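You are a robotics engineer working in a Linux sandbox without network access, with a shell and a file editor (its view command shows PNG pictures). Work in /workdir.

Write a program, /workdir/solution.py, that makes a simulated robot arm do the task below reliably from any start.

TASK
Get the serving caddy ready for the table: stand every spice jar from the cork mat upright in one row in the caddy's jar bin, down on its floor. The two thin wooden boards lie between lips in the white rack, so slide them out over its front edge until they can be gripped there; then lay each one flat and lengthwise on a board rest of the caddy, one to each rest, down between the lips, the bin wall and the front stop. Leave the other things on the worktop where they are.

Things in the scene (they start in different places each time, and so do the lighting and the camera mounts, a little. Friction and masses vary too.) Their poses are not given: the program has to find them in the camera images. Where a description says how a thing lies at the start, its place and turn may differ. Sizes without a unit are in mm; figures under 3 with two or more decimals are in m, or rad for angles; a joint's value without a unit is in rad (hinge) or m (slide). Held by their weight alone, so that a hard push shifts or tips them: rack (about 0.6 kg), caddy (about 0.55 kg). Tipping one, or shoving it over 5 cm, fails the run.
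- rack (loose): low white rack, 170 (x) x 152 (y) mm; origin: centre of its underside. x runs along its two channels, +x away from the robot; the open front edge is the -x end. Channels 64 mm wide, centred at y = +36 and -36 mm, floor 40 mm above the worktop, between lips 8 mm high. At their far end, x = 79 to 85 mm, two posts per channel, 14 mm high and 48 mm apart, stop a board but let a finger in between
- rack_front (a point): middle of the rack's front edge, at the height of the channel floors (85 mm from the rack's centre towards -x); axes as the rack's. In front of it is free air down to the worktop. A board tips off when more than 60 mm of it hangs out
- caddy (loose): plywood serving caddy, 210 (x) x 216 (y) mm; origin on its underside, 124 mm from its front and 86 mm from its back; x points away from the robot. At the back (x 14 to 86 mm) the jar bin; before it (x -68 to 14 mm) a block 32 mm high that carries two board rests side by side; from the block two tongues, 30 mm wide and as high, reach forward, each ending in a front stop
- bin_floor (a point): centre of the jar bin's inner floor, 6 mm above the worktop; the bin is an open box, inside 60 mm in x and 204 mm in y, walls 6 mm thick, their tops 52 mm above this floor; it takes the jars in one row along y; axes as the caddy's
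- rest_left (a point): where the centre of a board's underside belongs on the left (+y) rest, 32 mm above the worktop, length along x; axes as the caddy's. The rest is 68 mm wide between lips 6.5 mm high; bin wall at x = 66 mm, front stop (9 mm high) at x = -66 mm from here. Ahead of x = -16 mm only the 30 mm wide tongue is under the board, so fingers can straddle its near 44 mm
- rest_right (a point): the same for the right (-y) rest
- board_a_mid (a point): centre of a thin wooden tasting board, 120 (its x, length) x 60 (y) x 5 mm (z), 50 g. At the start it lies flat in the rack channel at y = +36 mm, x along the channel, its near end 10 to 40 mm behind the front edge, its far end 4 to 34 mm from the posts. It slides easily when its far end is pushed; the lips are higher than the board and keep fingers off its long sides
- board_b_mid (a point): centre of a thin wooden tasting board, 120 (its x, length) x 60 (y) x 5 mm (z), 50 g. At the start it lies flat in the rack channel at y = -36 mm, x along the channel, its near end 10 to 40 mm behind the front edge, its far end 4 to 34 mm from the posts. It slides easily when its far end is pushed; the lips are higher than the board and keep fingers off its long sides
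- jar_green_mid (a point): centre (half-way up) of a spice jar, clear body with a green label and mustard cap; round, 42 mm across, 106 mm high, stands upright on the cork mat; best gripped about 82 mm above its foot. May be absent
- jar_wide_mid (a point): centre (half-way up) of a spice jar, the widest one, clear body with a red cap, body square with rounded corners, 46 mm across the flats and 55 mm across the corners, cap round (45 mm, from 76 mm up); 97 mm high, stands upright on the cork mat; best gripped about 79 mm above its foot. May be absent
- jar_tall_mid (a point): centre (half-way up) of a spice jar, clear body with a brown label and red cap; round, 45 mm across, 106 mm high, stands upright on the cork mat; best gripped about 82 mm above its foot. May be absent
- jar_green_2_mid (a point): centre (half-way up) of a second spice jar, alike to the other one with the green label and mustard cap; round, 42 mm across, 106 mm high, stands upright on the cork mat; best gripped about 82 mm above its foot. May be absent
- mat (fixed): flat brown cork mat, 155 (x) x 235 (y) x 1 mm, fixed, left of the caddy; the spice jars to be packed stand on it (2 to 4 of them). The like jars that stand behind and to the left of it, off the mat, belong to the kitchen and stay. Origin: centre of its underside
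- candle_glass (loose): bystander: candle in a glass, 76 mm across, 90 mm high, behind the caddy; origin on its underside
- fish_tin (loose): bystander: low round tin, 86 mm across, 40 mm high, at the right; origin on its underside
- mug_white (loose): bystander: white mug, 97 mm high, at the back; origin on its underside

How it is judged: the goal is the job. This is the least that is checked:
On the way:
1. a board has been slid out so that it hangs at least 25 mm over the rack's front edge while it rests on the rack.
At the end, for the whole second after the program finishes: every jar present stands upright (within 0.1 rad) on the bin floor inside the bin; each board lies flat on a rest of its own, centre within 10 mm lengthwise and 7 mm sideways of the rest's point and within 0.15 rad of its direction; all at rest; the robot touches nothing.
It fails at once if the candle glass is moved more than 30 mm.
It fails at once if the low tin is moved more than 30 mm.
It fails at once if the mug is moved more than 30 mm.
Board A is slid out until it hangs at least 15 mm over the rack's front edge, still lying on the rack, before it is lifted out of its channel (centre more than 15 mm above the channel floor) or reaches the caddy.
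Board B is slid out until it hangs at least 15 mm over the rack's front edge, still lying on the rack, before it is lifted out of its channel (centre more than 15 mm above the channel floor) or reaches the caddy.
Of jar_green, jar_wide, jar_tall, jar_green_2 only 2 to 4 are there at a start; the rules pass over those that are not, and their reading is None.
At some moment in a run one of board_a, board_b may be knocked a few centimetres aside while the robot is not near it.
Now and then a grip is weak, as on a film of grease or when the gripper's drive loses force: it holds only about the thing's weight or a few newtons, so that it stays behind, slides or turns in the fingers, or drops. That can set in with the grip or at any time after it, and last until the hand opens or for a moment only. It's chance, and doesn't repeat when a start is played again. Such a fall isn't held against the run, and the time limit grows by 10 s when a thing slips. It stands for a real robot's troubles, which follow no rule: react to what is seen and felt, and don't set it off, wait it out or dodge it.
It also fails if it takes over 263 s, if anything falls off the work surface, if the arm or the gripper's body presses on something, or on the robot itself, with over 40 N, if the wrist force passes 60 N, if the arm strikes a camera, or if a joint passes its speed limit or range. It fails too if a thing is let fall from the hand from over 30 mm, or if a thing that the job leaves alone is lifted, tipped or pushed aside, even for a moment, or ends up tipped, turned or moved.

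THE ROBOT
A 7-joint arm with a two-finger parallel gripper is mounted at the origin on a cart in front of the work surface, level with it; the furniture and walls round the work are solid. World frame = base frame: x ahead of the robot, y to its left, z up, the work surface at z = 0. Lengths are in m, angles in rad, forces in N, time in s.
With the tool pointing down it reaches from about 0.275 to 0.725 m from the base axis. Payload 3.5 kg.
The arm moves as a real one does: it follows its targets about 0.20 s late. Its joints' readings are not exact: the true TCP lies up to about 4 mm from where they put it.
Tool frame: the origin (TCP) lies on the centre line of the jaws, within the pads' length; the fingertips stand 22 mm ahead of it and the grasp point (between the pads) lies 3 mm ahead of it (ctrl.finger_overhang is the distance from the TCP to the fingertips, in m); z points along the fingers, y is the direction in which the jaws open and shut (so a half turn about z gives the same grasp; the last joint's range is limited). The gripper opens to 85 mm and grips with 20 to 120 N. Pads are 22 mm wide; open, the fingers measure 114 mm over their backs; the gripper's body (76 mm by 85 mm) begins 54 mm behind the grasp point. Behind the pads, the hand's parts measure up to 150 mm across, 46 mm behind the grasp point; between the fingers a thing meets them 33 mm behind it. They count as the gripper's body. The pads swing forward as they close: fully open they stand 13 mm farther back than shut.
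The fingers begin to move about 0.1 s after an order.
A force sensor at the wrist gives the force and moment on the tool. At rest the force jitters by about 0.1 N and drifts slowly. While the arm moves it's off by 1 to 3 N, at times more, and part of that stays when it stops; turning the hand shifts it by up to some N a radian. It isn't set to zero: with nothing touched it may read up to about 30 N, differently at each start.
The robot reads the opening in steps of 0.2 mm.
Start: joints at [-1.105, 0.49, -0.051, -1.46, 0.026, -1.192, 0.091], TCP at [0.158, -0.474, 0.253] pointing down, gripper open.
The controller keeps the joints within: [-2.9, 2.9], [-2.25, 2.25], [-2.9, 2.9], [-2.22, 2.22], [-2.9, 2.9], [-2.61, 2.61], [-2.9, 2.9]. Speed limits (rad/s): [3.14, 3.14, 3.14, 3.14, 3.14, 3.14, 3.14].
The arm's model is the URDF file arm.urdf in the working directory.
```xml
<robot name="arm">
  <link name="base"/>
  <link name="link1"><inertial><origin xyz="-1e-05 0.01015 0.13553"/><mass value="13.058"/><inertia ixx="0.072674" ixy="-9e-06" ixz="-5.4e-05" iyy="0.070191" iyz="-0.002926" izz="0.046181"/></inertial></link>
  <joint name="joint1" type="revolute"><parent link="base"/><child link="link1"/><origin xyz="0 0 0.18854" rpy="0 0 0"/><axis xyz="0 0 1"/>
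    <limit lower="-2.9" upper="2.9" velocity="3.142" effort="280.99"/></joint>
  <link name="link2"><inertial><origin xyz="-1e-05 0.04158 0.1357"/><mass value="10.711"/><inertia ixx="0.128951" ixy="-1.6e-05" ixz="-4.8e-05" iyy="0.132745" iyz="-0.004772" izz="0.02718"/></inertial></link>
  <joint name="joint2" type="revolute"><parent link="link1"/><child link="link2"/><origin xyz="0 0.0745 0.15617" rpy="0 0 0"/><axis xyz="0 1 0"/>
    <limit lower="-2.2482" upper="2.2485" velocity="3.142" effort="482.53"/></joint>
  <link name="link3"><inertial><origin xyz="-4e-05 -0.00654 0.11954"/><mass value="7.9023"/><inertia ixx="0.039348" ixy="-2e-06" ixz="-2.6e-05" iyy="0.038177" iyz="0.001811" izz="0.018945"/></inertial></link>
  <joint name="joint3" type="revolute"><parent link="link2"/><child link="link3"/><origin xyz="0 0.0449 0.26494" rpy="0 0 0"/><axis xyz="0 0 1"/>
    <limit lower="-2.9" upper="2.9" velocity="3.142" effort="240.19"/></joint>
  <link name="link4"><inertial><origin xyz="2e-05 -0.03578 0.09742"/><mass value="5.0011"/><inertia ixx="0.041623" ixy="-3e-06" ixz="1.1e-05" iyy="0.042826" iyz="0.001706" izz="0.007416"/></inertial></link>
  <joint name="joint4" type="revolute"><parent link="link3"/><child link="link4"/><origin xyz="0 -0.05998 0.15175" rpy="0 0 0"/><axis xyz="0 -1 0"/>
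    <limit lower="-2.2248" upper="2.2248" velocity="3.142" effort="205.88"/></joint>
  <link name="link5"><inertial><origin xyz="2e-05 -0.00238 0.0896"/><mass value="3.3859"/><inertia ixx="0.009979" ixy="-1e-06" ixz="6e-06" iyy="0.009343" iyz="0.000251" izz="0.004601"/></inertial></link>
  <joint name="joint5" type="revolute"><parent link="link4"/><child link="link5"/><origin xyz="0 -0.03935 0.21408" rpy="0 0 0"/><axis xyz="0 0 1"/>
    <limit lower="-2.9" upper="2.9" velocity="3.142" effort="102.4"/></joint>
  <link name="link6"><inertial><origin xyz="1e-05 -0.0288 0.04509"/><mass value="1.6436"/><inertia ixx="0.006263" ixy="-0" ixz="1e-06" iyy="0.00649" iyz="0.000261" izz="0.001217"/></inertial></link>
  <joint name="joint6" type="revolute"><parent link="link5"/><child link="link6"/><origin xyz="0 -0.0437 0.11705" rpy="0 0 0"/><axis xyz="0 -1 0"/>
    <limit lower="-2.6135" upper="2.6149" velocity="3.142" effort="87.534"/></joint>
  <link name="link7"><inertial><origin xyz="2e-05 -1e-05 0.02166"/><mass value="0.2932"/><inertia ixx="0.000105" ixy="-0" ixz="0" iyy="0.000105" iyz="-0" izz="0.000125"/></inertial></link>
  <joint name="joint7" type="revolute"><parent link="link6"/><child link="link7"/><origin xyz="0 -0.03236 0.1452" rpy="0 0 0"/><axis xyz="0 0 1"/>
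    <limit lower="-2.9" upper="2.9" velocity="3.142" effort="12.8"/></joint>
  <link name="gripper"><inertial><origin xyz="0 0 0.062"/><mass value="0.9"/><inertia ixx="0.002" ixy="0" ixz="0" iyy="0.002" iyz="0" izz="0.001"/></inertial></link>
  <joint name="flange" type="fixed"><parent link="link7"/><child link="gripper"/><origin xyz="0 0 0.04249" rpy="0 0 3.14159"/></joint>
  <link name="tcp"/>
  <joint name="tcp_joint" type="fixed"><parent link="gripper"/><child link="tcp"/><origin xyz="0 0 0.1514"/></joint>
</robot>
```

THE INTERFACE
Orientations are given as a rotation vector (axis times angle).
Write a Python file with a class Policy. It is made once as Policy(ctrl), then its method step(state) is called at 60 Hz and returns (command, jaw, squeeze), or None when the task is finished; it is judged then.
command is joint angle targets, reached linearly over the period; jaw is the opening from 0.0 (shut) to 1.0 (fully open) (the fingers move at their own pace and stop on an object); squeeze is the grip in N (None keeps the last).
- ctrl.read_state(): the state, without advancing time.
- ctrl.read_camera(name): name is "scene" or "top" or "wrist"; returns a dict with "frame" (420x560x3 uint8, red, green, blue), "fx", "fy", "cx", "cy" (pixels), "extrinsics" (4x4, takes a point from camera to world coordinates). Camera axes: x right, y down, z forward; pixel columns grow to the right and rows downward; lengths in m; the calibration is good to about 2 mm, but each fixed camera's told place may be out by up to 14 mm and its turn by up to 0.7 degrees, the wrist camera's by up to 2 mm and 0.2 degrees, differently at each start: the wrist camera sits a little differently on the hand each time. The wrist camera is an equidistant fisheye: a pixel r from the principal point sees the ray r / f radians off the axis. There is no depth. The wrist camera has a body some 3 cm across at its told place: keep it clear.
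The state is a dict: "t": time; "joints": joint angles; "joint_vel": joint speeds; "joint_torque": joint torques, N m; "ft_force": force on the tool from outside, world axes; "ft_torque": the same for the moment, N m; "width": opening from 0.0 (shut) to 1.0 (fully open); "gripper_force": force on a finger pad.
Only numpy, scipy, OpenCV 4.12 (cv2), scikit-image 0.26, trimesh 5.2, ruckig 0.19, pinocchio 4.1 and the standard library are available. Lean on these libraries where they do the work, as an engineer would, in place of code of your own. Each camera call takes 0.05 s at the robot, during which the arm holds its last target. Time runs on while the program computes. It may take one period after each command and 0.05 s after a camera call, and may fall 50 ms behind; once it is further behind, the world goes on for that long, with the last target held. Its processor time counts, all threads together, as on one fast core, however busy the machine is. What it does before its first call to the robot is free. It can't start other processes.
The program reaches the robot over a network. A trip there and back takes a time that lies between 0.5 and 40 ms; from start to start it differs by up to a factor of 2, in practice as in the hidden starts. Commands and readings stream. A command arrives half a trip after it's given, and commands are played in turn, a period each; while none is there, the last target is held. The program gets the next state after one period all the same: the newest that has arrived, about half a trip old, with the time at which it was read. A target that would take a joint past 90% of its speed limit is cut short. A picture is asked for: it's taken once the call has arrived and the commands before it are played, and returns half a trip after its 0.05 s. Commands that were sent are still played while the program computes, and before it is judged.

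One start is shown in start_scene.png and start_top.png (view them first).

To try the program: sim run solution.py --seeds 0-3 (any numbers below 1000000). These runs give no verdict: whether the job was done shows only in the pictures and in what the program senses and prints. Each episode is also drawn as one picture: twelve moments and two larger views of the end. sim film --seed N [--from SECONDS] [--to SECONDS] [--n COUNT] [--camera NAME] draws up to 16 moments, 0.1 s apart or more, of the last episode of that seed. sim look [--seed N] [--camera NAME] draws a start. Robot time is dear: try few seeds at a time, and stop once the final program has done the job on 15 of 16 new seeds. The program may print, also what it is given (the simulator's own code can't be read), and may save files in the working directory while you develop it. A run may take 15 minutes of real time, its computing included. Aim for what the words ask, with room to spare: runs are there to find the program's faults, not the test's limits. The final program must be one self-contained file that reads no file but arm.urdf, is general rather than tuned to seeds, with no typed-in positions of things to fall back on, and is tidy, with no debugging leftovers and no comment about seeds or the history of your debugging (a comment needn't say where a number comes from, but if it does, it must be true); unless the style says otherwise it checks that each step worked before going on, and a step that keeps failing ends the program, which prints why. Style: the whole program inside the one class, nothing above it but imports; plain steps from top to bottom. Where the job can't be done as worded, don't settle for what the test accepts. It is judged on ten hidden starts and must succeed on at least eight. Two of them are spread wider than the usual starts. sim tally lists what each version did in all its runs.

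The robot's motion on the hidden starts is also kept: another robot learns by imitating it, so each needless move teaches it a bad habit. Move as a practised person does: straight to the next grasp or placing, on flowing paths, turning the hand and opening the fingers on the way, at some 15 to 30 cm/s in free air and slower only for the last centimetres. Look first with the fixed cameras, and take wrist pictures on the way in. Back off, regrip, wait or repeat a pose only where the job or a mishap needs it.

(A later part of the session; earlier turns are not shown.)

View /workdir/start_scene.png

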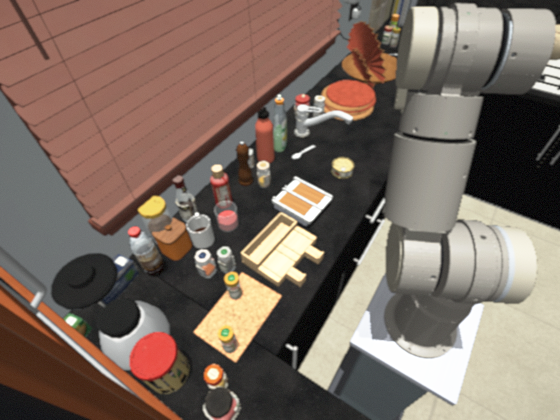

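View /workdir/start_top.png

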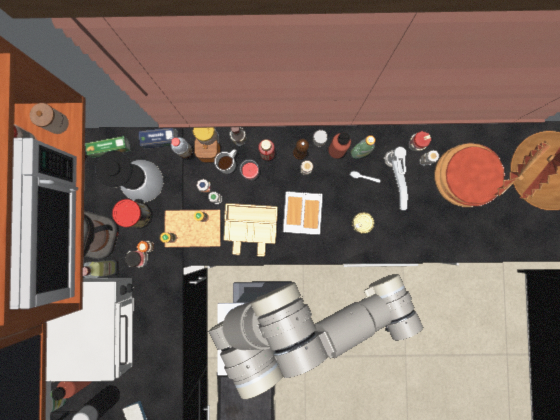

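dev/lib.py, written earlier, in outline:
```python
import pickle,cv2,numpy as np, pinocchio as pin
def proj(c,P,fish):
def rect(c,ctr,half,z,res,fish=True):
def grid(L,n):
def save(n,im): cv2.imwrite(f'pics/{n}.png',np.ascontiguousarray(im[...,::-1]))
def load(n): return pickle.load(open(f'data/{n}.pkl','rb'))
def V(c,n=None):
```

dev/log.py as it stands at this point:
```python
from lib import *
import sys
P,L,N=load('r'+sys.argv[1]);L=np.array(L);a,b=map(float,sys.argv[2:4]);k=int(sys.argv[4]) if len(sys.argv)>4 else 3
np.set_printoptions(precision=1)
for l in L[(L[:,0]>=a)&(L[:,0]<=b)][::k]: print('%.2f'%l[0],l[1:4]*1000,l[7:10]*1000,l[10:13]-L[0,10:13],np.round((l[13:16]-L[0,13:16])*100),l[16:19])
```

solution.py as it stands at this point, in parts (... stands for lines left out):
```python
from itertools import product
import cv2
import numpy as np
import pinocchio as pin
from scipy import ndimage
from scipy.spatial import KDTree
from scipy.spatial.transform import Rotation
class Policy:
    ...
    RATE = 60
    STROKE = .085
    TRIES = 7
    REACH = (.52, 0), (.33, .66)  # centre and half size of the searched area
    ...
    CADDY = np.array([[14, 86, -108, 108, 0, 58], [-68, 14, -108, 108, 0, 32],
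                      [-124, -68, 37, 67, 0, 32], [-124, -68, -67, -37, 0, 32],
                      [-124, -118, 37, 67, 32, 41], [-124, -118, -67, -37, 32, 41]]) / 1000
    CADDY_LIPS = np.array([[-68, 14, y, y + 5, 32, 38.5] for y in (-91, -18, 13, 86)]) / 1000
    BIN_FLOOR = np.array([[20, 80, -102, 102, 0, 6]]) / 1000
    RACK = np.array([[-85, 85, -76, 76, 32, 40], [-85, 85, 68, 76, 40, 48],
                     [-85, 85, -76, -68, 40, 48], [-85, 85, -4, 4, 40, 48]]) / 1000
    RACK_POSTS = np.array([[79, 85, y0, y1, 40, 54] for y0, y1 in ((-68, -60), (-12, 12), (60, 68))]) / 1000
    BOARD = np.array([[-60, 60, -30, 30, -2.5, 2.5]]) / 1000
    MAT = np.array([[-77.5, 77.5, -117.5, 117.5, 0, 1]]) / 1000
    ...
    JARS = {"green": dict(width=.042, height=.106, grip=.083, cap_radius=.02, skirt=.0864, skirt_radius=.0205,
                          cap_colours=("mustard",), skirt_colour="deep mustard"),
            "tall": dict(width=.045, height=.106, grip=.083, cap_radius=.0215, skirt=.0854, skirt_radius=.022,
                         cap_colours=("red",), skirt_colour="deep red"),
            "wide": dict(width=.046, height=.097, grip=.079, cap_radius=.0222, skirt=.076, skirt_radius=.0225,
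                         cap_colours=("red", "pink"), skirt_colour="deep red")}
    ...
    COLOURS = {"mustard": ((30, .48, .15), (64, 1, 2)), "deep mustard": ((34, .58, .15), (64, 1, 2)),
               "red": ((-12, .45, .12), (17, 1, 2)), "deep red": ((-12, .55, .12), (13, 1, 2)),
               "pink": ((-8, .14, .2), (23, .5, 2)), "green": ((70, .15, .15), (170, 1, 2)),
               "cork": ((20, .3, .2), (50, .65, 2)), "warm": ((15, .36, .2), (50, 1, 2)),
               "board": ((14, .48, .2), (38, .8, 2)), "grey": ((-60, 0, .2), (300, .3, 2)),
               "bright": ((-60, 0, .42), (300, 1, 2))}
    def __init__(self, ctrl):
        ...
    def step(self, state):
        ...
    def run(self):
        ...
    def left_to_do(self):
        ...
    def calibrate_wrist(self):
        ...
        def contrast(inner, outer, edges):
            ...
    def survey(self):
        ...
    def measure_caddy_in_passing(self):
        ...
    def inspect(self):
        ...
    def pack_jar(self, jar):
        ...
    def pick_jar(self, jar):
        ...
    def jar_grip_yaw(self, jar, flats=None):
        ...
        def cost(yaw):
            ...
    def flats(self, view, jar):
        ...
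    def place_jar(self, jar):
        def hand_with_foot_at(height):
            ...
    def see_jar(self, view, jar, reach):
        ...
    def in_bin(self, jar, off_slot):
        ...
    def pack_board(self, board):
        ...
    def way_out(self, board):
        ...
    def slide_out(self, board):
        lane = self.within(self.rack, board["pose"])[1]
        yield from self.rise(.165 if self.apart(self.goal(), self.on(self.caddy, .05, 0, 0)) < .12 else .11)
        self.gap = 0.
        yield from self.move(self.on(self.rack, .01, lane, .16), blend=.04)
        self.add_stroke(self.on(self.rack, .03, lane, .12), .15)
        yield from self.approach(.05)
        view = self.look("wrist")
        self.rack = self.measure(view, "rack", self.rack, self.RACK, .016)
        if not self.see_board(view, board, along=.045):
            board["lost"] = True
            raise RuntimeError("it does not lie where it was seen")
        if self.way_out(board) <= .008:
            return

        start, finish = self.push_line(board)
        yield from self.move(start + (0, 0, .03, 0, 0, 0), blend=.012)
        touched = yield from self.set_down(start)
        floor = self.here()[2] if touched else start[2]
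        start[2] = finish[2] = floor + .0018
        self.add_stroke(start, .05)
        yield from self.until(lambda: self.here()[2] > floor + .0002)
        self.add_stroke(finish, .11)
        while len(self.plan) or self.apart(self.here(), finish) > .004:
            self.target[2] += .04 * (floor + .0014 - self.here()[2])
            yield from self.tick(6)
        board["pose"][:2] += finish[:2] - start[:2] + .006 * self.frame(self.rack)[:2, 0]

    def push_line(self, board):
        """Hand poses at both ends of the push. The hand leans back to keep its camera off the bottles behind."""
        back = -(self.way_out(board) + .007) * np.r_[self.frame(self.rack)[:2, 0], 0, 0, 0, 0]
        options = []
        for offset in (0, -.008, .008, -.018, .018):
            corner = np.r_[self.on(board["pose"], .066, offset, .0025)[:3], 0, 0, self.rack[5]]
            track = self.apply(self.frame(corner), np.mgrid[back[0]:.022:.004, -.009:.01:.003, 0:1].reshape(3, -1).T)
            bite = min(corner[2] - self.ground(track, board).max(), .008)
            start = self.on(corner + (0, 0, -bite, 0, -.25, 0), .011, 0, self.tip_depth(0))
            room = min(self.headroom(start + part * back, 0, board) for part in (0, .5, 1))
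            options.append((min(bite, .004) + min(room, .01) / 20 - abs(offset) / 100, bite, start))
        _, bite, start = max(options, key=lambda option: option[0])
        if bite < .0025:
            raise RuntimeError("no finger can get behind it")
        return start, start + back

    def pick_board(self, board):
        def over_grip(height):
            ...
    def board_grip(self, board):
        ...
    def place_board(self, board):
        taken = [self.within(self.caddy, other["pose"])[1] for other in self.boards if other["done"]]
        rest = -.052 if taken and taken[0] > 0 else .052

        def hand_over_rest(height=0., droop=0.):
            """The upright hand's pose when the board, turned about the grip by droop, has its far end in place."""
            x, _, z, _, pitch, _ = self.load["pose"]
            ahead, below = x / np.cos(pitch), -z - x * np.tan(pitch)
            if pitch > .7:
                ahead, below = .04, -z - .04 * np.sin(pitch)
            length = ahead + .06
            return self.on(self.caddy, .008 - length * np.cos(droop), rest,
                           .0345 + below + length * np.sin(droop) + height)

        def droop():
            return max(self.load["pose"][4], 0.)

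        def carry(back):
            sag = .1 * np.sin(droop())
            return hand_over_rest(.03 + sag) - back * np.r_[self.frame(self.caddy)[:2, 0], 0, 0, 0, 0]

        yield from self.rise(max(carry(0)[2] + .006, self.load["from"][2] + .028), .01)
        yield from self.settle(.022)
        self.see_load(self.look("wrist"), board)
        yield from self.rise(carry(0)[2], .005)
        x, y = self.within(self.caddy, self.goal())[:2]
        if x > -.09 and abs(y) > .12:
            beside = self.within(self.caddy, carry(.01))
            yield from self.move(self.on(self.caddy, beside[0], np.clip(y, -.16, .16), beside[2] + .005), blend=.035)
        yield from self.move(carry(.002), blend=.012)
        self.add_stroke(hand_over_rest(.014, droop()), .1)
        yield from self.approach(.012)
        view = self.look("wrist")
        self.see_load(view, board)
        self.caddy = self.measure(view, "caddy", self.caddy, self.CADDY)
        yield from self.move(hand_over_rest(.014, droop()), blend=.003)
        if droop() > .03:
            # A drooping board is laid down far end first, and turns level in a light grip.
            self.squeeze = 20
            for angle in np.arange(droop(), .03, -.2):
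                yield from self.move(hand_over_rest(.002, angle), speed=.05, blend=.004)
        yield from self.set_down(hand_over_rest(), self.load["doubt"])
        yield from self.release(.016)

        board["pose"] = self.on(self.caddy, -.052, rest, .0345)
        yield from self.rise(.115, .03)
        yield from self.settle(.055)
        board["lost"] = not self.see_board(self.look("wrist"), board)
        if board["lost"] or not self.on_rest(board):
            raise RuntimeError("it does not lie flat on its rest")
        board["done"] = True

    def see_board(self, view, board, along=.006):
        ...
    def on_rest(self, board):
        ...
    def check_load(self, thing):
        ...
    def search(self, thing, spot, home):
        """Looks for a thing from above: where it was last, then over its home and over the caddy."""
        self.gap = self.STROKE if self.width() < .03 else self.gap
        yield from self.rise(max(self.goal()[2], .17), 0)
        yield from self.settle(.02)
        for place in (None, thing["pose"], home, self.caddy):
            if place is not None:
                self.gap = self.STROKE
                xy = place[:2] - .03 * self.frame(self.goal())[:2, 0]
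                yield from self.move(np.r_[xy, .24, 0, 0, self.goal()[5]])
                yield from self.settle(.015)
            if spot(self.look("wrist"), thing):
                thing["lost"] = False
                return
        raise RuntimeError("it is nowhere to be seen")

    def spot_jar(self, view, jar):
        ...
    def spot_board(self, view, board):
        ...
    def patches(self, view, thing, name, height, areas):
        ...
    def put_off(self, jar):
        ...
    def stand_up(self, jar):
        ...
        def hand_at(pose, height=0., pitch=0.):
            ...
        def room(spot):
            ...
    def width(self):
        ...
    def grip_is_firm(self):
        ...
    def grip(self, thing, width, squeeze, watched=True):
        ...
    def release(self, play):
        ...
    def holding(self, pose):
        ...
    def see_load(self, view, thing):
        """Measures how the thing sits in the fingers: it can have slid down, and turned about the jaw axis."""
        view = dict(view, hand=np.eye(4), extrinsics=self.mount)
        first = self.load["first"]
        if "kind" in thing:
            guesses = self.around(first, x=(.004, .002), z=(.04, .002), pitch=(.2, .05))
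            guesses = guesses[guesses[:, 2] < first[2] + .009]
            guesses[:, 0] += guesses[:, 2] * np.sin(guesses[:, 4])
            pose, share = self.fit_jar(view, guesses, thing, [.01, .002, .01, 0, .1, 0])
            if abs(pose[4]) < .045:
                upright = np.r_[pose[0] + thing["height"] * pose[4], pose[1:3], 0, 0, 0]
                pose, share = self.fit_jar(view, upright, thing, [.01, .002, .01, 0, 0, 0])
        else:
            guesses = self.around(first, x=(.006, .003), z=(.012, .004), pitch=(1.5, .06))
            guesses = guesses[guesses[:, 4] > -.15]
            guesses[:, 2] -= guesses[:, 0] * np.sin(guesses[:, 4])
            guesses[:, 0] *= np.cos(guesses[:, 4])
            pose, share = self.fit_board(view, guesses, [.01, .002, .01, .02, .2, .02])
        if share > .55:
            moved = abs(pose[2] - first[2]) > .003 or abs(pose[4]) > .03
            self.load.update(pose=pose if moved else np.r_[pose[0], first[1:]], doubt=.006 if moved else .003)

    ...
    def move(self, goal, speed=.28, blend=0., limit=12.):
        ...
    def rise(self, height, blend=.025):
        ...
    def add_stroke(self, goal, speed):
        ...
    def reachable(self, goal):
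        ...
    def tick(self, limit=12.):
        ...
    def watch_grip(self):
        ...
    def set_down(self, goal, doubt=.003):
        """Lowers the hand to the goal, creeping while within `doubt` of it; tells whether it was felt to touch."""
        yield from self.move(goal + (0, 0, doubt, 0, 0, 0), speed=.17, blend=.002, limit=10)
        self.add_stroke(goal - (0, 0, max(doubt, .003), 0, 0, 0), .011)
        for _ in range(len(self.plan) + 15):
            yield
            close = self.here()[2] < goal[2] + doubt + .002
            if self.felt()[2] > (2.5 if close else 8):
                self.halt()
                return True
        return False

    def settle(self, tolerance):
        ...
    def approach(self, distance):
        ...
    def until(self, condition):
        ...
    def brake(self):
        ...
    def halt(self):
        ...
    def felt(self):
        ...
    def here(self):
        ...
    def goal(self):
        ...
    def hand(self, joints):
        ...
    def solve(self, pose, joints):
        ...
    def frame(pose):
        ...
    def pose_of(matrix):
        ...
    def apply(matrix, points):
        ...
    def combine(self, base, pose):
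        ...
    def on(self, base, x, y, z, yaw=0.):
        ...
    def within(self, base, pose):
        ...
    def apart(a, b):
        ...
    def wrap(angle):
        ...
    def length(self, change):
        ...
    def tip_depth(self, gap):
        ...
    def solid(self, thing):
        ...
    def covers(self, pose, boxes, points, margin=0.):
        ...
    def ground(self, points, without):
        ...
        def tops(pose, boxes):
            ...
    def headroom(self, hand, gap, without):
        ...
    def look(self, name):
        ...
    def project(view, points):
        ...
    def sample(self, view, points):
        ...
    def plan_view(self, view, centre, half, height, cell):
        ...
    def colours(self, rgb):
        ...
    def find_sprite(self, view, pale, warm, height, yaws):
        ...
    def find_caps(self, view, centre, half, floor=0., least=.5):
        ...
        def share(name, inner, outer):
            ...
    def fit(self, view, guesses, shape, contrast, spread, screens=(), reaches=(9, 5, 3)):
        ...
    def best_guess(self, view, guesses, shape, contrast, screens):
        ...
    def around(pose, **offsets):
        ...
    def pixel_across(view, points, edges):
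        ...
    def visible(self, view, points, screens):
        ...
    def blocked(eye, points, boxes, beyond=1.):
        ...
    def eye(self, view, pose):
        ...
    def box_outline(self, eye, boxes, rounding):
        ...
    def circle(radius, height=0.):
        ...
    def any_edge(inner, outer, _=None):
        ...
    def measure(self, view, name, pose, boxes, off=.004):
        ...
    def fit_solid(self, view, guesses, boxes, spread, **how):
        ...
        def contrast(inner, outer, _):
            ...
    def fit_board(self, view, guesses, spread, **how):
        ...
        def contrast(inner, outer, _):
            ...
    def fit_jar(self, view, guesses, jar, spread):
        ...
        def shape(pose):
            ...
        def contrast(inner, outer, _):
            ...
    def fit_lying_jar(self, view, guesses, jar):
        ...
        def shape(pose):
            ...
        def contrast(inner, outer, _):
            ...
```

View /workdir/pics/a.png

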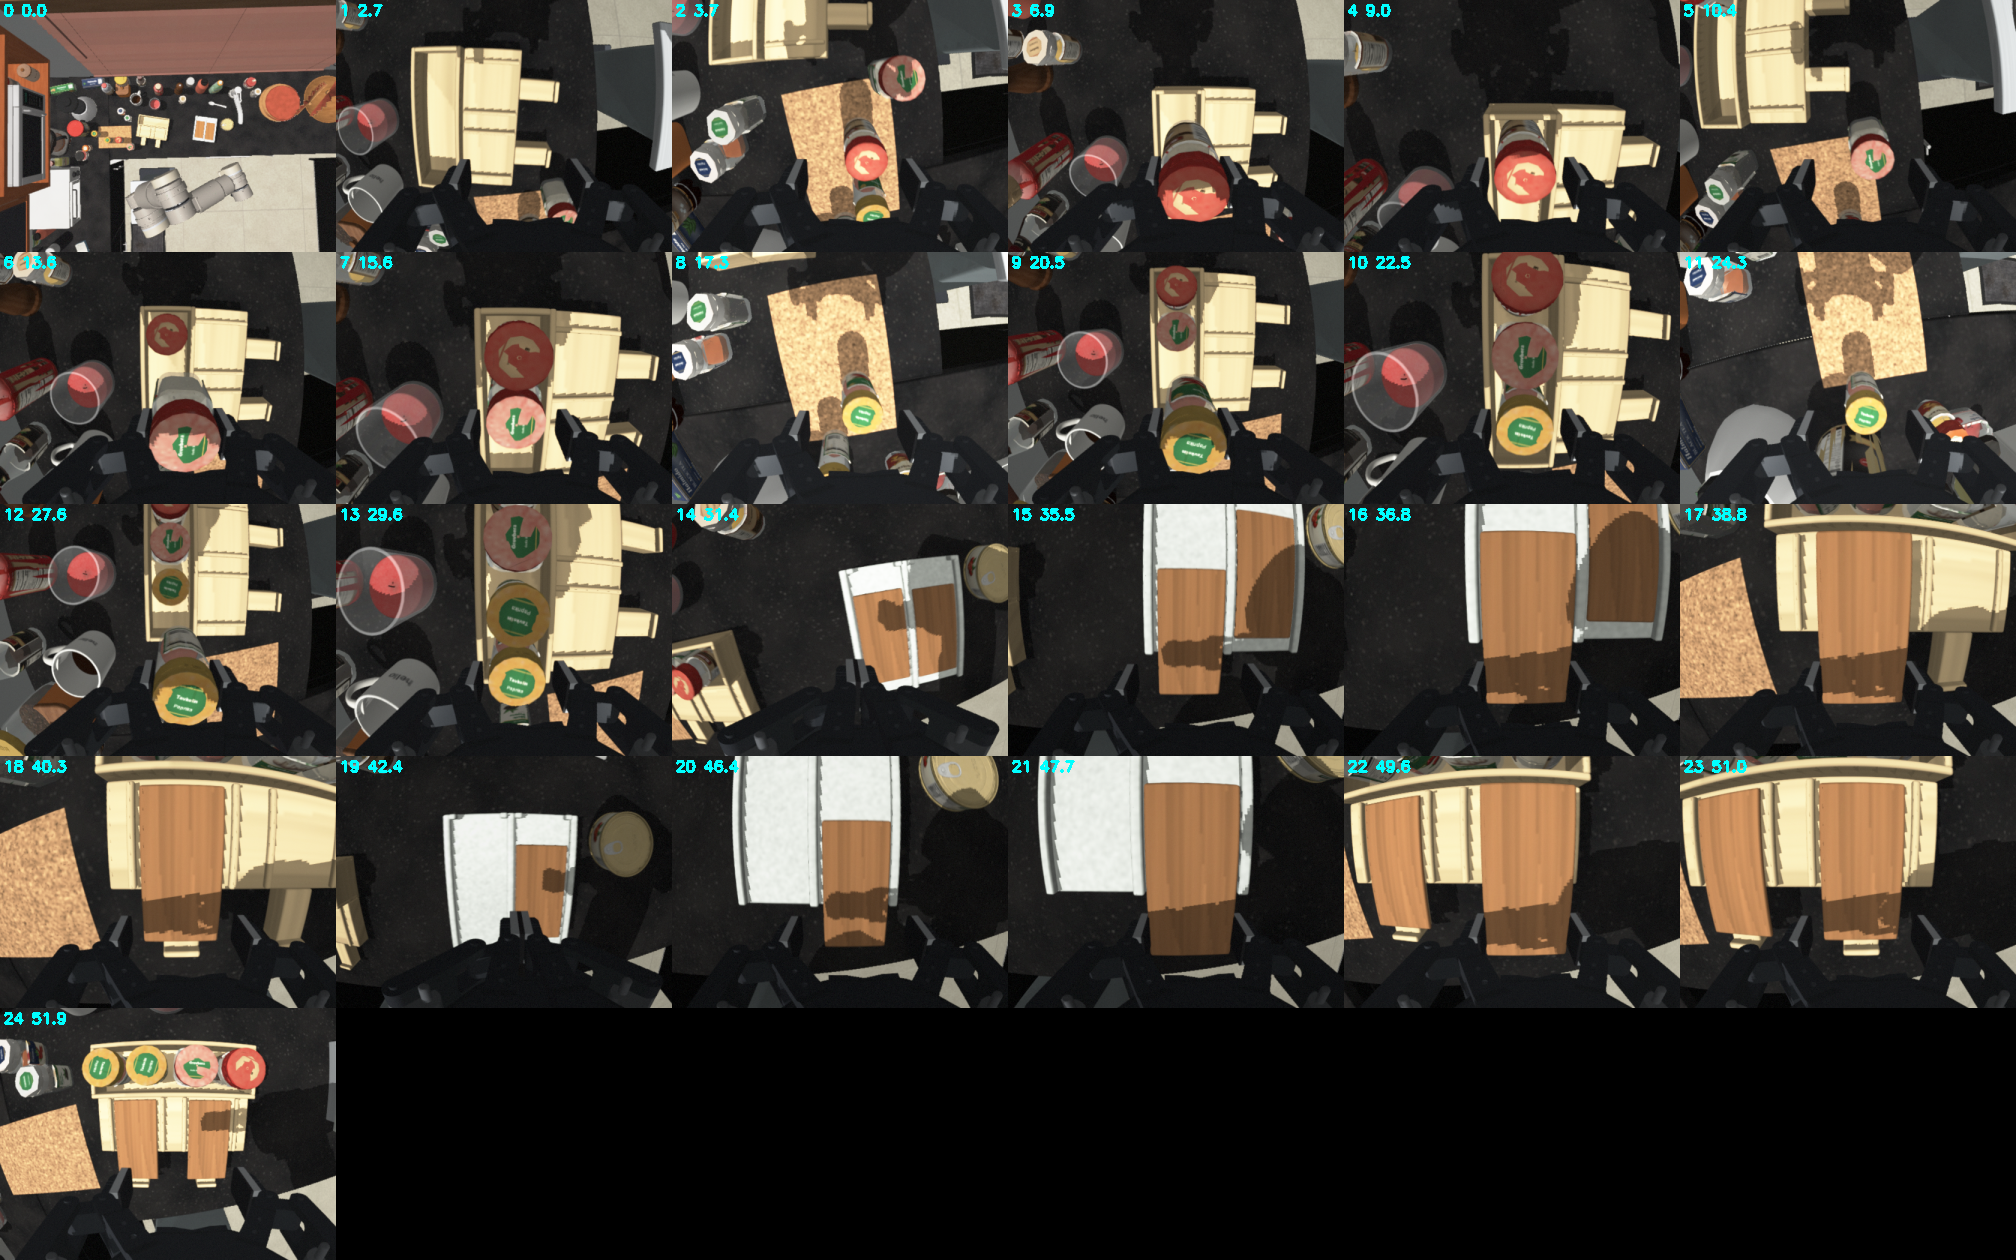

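```bash
cd /workdir; cat > dev/plot.py <<'E'
from lib import *
import sys
P,L,N=load('r'+sys.argv[1]);L=np.array(L);t=L[:,0]
v=np.linalg.norm(L[4:,7:10]-L[:-4,7:10],axis=1)/(t[4:]-t[:-4]);rows=[]
for t0 in np.arange(0,t[-1],20):
    im=np.full((380,1900,3),255,'u1');x=(t-t0)*95
    for k in (.1,.2,.3): im[int(370-k*1000)]=220
    for xx,y,c in ((x[2:-2],370-v*1000,(255,0,0)),(x,370-L[:,9]*1000,(0,0,255)),(x,60-(L[:,12]-L[0,12])*3,(0,140,0)),(x,370-L[:,16],(150,150,150))):
        cv2.polylines(im,[np.c_[xx,y].astype('i4')],False,c)
    for k in range(20): cv2.putText(im,str(int(t0+k)),(k*95,12),0,.4,(0,0,0))
    for p in P: cv2.circle(im,(int((p['t']-t0)*95),20),4,(0,0,0),-1)
    rows.append(im)
save('b',np.vstack(rows))
E
python dev/plot.py 2; python dev/log.py 2 32.6 34.8 5
```

View /workdir/pics/b.png

```text
32.61 [ 576.  -349.    63.9] [ 576.3 -349.4   67.1] [-0.3 -0.3  0.2] [27. 40. -5.] [0. 0. 0.]
32.69 [ 576.  -349.    63.2] [ 576.2 -349.2   65.9] [-0.2 -0.1 -0. ] [27. 41. -5.] [0. 0. 0.]
32.77 [ 576. -349.   63.] [ 576.2 -349.1   64.7] [ 0.1 -0.1  0.3] [27. 41. -5.] [0. 0. 0.]
32.86 [ 576. -349.   63.] [ 576.1 -349.    63.9] [-0.3  0.3  1.9] [24. 31. -5.] [0.  1.1 0. ]
32.94 [ 576.  -349.    64.7] [ 576.1 -349.1   63.8] [-0.7  0.6  3.9] [38. 35. -2.] [-0.   1.9  0. ]
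33.02 [ 576.  -349.    65.6] [ 576.1 -349.    63.8] [-0.1  0.4  2.8] [31. 29. -3.] [-0.   1.3  0. ]
33.11 [ 576.  -349.    65.6] [ 576.  -349.    63.9] [0.4 0.1 2.3] [24. 20. -4.] [-0.  1.  0.]
33.19 [ 576.  -349.    65.6] [ 575.7 -348.8   63.9] [ 1.6 -0.6  2. ] [16.  0. -6.] [0.  1.1 0. ]
33.27 [ 576.  -349.    65.6] [ 575.4 -348.6   63.8] [ 1.2 -0.5  2.2] [17.  0. -7.] [0.  1.2 0. ]
33.36 [ 576.  -349.    65.6] [ 575.2 -348.5   63.9] [ 0.9 -0.3  1.1] [19. 16. -5.] [0.  0.5 0. ]
33.44 [ 576.  -349.    65.6] [ 575.1 -348.5   64. ] [ 0.2 -0.1  0.4] [24. 35. -5.] [0.  0.1 0. ]
33.52 [ 575.8 -349.    65.8] [ 575.1 -348.5   64.4] [-0.5 -0.2  0. ] [27. 40. -5.] [0. 0. 0.]
33.61 [ 573.4 -348.6   65.9] [ 575.5 -348.7   64.9] [-0.  -0.1  0.2] [25. 40. -7.] [0. 0. 0.]
33.69 [ 566.8 -347.6   65.9] [ 575.6 -348.8   65.6] [-0.3 -0.2 -0.1] [25. 40. -6.] [0. 0. 0.]
33.77 [ 558.  -346.2   65.7] [ 574.5 -348.3   66.6] [ 0.1 -0.4  0.4] [23. 36. -6.] [0. 0. 0.]
33.86 [ 549.  -344.9   65.5] [ 569.5 -346.5   66.1] [-0.9  0.1 -0.6] [29. 37. -4.] [0. 0. 0.]
33.94 [ 540.  -343.5   65.3] [ 561.4 -345.7   65.8] [ 0.7 -1.4 -0.4] [27. 38. -5.] [0.  0.1 0. ]
34.02 [ 531.  -342.1   65.2] [ 553.1 -344.9   66. ] [-0.4 -0.3 -0.7] [26. 40. -4.] [0. 0. 0.]
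34.11 [ 522.  -340.7   65. ] [ 544.8 -343.8   66.1] [0.8 1.1 1.3] [26. 39. -5.] [0. 0. 0.]
34.19 [ 513.8 -339.4   64.9] [ 536.  -342.5   66.1] [0.3 0.5 0.6] [27. 39. -5.] [0. 0. 0.]
34.27 [ 508.8 -338.7   64.7] [ 527.2 -341.2   66. ] [ 1.5 -0.1  0.1] [26. 39. -5.] [0.  0.1 0. ]
34.36 [ 507.7 -338.5   64.5] [ 519.2 -340.2   66. ] [-1.7  0.1  0.7] [27. 42. -6.] [0. 0. 0.]
34.44 [ 507.6 -338.5   64.4] [ 513.6 -339.5   65.9] [-0.8  0.   0.5] [27. 41. -5.] [0.  0.1 0. ]
34.52 [ 507.6 -338.5   64.3] [ 510.7 -339.3   65.6] [ 0.1  0.4 -0.1] [27. 39. -7.] [0.  0.1 0. ]
34.61 [ 507.6 -338.5   66.4] [ 509.2 -339.2   65.1] [-0.2  0.2  0.1] [27. 38. -5.] [0.  0.1 0. ]
34.69 [ 507.6 -338.5   77.2] [ 508.1 -339.1   64.8] [-0.1  0.3 -1. ] [26. 40. -5.] [0.  0.1 0. ]
34.77 [ 507.6 -338.5   92.2] [ 507.6 -338.8   67. ] [ 0.7 -1.1 -0.6] [25. 41. -6.] [ 0.  0. 76.]
```

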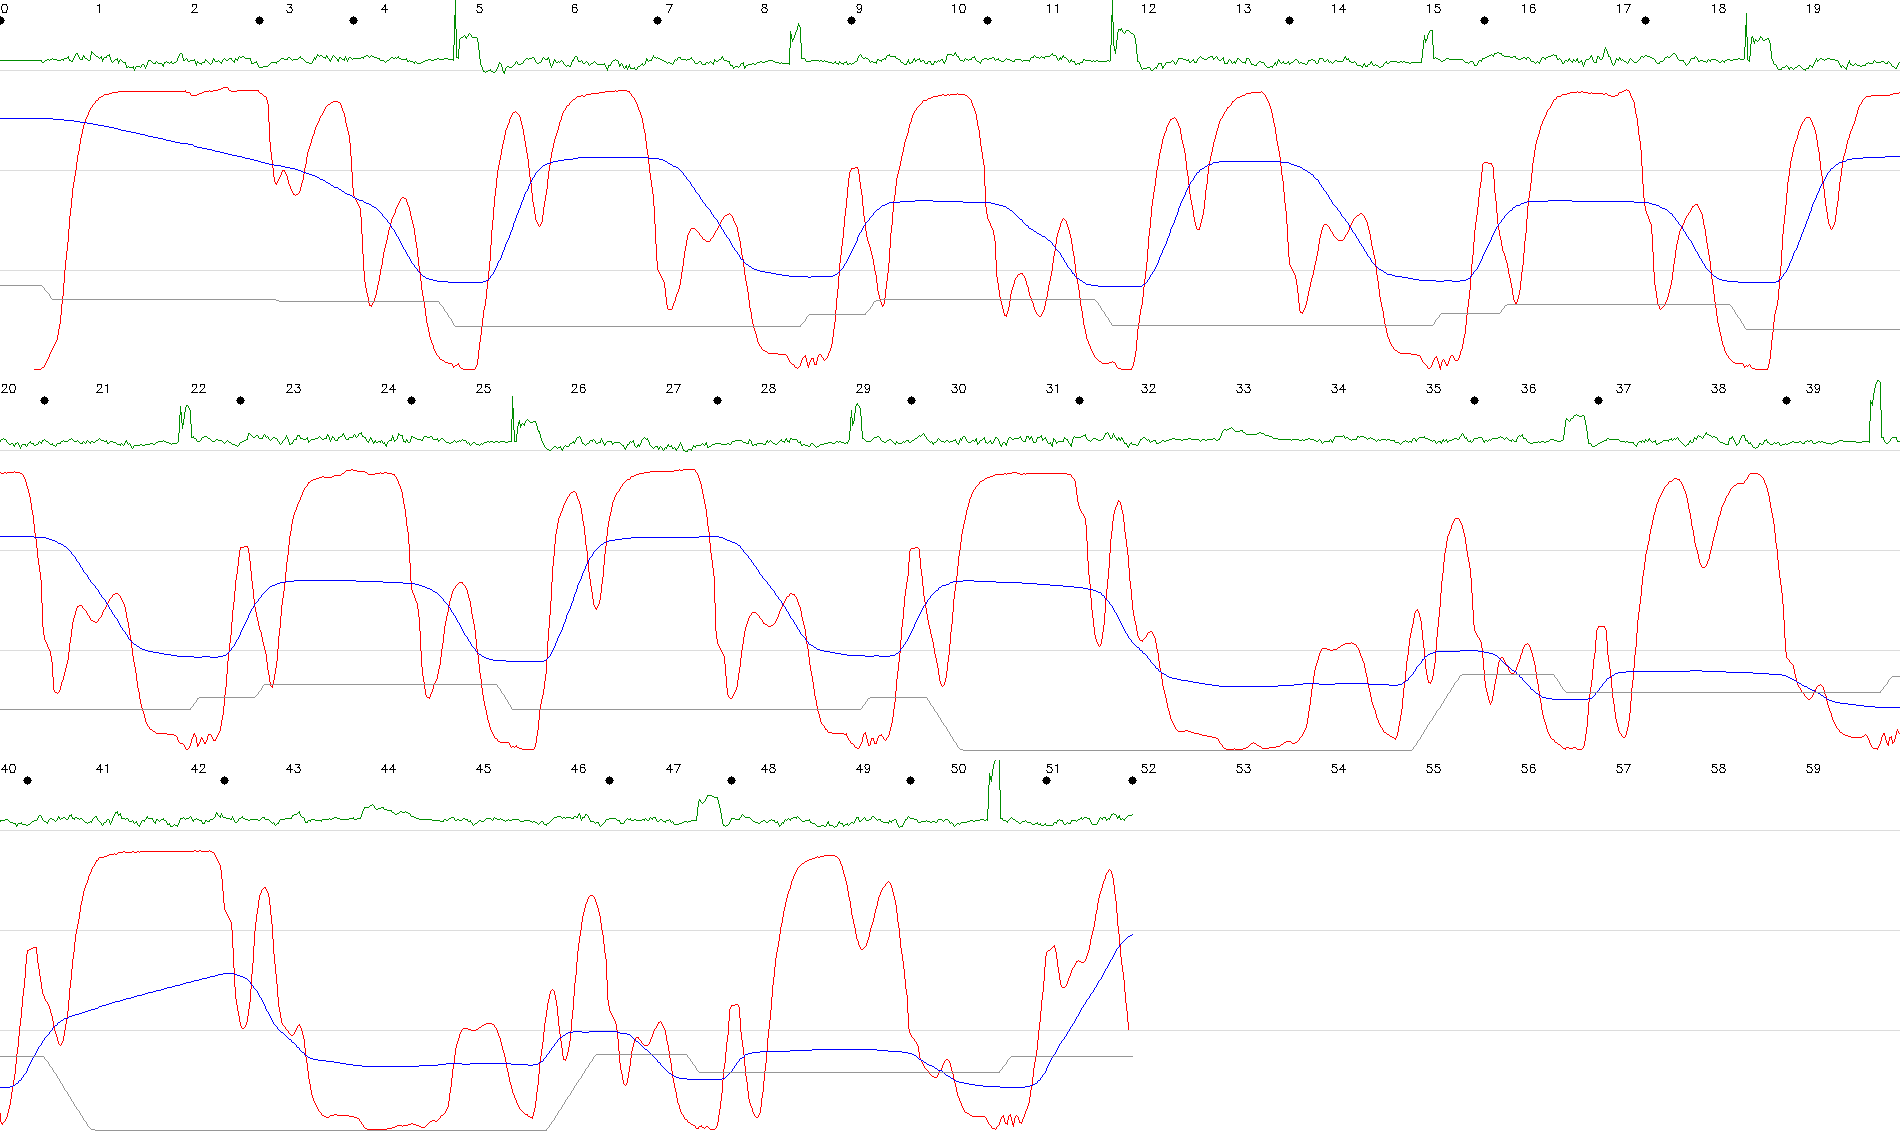

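```bash
cd /workdir; cat > dev/ed.py <<'E'
class Ed:
    def __init__(s,f='/workdir/solution.py'): s.f=f;s.s=open(f).read()
    def __call__(s,a,b):
        assert s.s.count(a)==1,(s.s.count(a),a)
        s.s=s.s.replace(a,b);open(s.f,'w').write(s.s)
E
cd dev; python - <<'E'
from ed import Ed
R=Ed()
R('''        start[2] = finish[2] = floor + .0018
        self.add_stroke(start, .05)
        yield from self.until(lambda: self.here()[2] > floor + .0002)
''','''        start[2], finish[2] = floor + .003, floor + .0014
        yield from self.move(start)
        yield from self.until(lambda: self.felt()[2] < 2)
''')
R(".011, 0, self.tip_depth(0))",".011, 0, self.tip_depth(0) - .001)")
R("goal - (0, 0, max(doubt, .003), 0, 0, 0), .011)","goal - (0, 0, .005, 0, 0, 0), .011)")
R("if droop() > .03:","if droop() > .05:")
R("np.arange(droop(), .03, -.2)","np.arange(droop(), .05, -.2)")
R("abs(pose[2] - first[2]) > .003 or abs(pose[4]) > .03","abs(pose[2] - first[2]) > .0035 or abs(pose[4]) > .045")
R("        yield from self.settle(.022)\n        self.see_load","        yield from self.settle(.02)\n        self.see_load")
E
cat > fault.py <<'E'
Logged=Policy
class Policy(Logged):
    """FAULT = dict(only='jar'|'board', at=fraction of way, mode=...)"""
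    def survey(s):
        super().survey()
        s.fired=0;s.force_open=0;s.t_grip=None
        for j in s.jars[1 if FAULT['only']=='jar' else 0:]: j['skip']=True
        for b in s.boards[FAULT.get('boards',1) if FAULT['only']=='board' else 0:]: b['skip']=True
    def left_to_do(s): return [t for t in s.jars+s.boards if not t['done'] and not t.get('skip')]
    def inspect(s):
        yield from s.rise(.2,0);yield from s.settle(.01);s.look('wrist')
    def put_off(s,j): return False
    def place_jar(s,jar):
        if FAULT.get('topple') and not s.fired:
            s.fired=1;g=s.goal();g[:2]+=FAULT.get('shift',(0,0));g[2]+=.02;yield from s.move(g)
            g[5]=FAULT['topple'][0];g[4]=FAULT['topple'][1];g[2]-=.026;yield from s.move(g,speed=.15);yield from s.settle(.003)
            s.gap=.085;l=s.load;s.load=None
            for i in range(90): yield
            g[4]=0;g[2]=.17;yield from s.move(g);jar['lost']=True;raise RuntimeError('toppled')
        yield from super().place_jar(jar)
    def place_board(s,b):
        if FAULT.get('put') and not s.fired:
            s.fired=1;base,x,y,z,yaw=FAULT['put'];yield from s.rise(.085,0)
            g=s.holding(s.on(getattr(s,base),x,y,z,yaw));yield from s.move(np.r_[g[:2],.085,g[3:]]);yield from s.move(g,speed=.05);yield from s.settle(.002)
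            yield from s.release(.012);yield from s.rise(.12,0)
            if FAULT.get('knock'): b['pose']=s.on(s.rack,0,.036,.0425)
            else: b['pose'][:2]=g[:2];b['lost']=True
            raise RuntimeError('put')
        yield from super().place_board(b)
    def step(s,st):
        r=super().step(st)
        if r is None or 'after' not in FAULT: return r
        if s.load and s.t_grip is None: s.t_grip=st['t']
        if s.t_grip and not s.fired and st['t']>s.t_grip+FAULT['after']: s.fired=1;s.force_open=FAULT['ticks'];s.w0=s.width();s.note('FAULT',s.here())
        if s.force_open:
            s.force_open-=1;return r[0],(s.w0+FAULT.get('by',.006))/.085,r[2]
        return r
E
cat > gof.sh <<'E'
#!/bin/bash
# usage: gof.sh name seed "dict(...)"
cd /workdir; (cat solution.py dev/tail.py; echo "FAULT=$3"; cat dev/fault.py) > dev/f_$1.py
sim run dev/f_$1.py --seeds $2 > data/out_$1.txt; echo "== $1 $3"; grep -v 'KEY\|printed:\|^1 run' data/out_$1.txt
mv data/run_$(awk '/KEY/{print $2}' data/out_$1.txt).pkl data/r$1.pkl
E
chmod +x gof.sh; cd ..
(dev/gof.sh A 7 "dict(only='jar',after=1.0,ticks=20)" > data/A.txt &
dev/gof.sh B 8 "dict(only='jar',topple=(-1.2,.75))" > data/B.txt &
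dev/gof.sh C 10 "dict(only='board',after=1.1,ticks=20)" > data/C.txt &
dev/gof.sh D 11 "dict(only='board',after=.8,ticks=5,by=.003)" > data/D.txt & wait); cat data/[A-D].txt
```

```text
== A dict(only='jar',after=1.0,ticks=20)
seed 7: ran (30.25 s, 0.77 s of it while the program computed)
  peaks (forces smoothed over 0.04 s; joint_speed as a share of its limit): {'wrist_N': 7.91, 'joint_speed': 0.44}
    5.8 s, green jar: the grip went weak
    6.2 s, green jar: it left the fingers
    9.9 s, green jar: it is nowhere to be seen
    13.9 s, green jar: it is nowhere to be seen
    20.2 s, green jar: it does not lie where it was seen
    24.5 s, green jar: it is nowhere to be seen
    28.9 s, green jar: it is nowhere to be seen
    Stopped: the green jar failed 7 times; last: it is nowhere to be seen
seed 7 drawn, picture: /workdir/pics/film_30_7.png
== B dict(only='jar',topple=(-1.2,.75))
seed 8: stopped at 17.68 s: the arm or the gripper's body pressed on something with over 40 N (gripper body/arm wrist3 on jar_green_c1) (17.68 s, 0.55 s of it while the program computed)
  peaks (forces smoothed over 0.04 s; joint_speed as a share of its limit): {'wrist_N': 42.17, 'joint_speed': 0.53}
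    8.7 s, green jar: toppled
    17.6 s, green jar: the hand bumped into something
    17.7 s, green jar: the hand bumped into something
seed 8 drawn, picture: /workdir/pics/film_28_8.png
== C dict(only='board',after=1.1,ticks=20)
seed 10: ran (14.77 s, 0.56 s of it while the program computed)
  peaks (forces smoothed over 0.04 s; joint_speed as a share of its limit): {'wrist_N': 7.57, 'joint_speed': 0.45}
    8.0 s, first board: it has not slid out far enough
    11.8 s, first board: the grip went weak
    12.3 s, first board: it left the fingers
    13.2 s, first board: the fingers find no room at either end
    13.2 s, first board: the fingers find no room at either end
    13.2 s, first board: the fingers find no room at either end
    13.2 s, first board: the fingers find no room at either end
    Stopped: the first board failed 7 times; last: the fingers find no room at either end
seed 10 drawn, picture: /workdir/pics/film_29_10.png
== D dict(only='board',after=.8,ticks=5,by=.003)
seed 11: ran (12.51 s, 0.57 s of it while the program computed)
  peaks (forces smoothed over 0.04 s; joint_speed as a share of its limit): {'wrist_N': 8.13, 'joint_speed': 0.58}
    3.9 s, first board: no finger can get behind it
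    10.0 s, first board: the grip went weak
    10.9 s, first board: the fingers find no room at either end
    10.9 s, first board: the fingers find no room at either end
    10.9 s, first board: the fingers find no room at either end
    10.9 s, first board: the fingers find no room at either end
    10.9 s, first board: the fingers find no room at either end
    Stopped: the first board failed 7 times; last: the fingers find no room at either end
seed 11 drawn, picture: /workdir/pics/film_31_11.png
```

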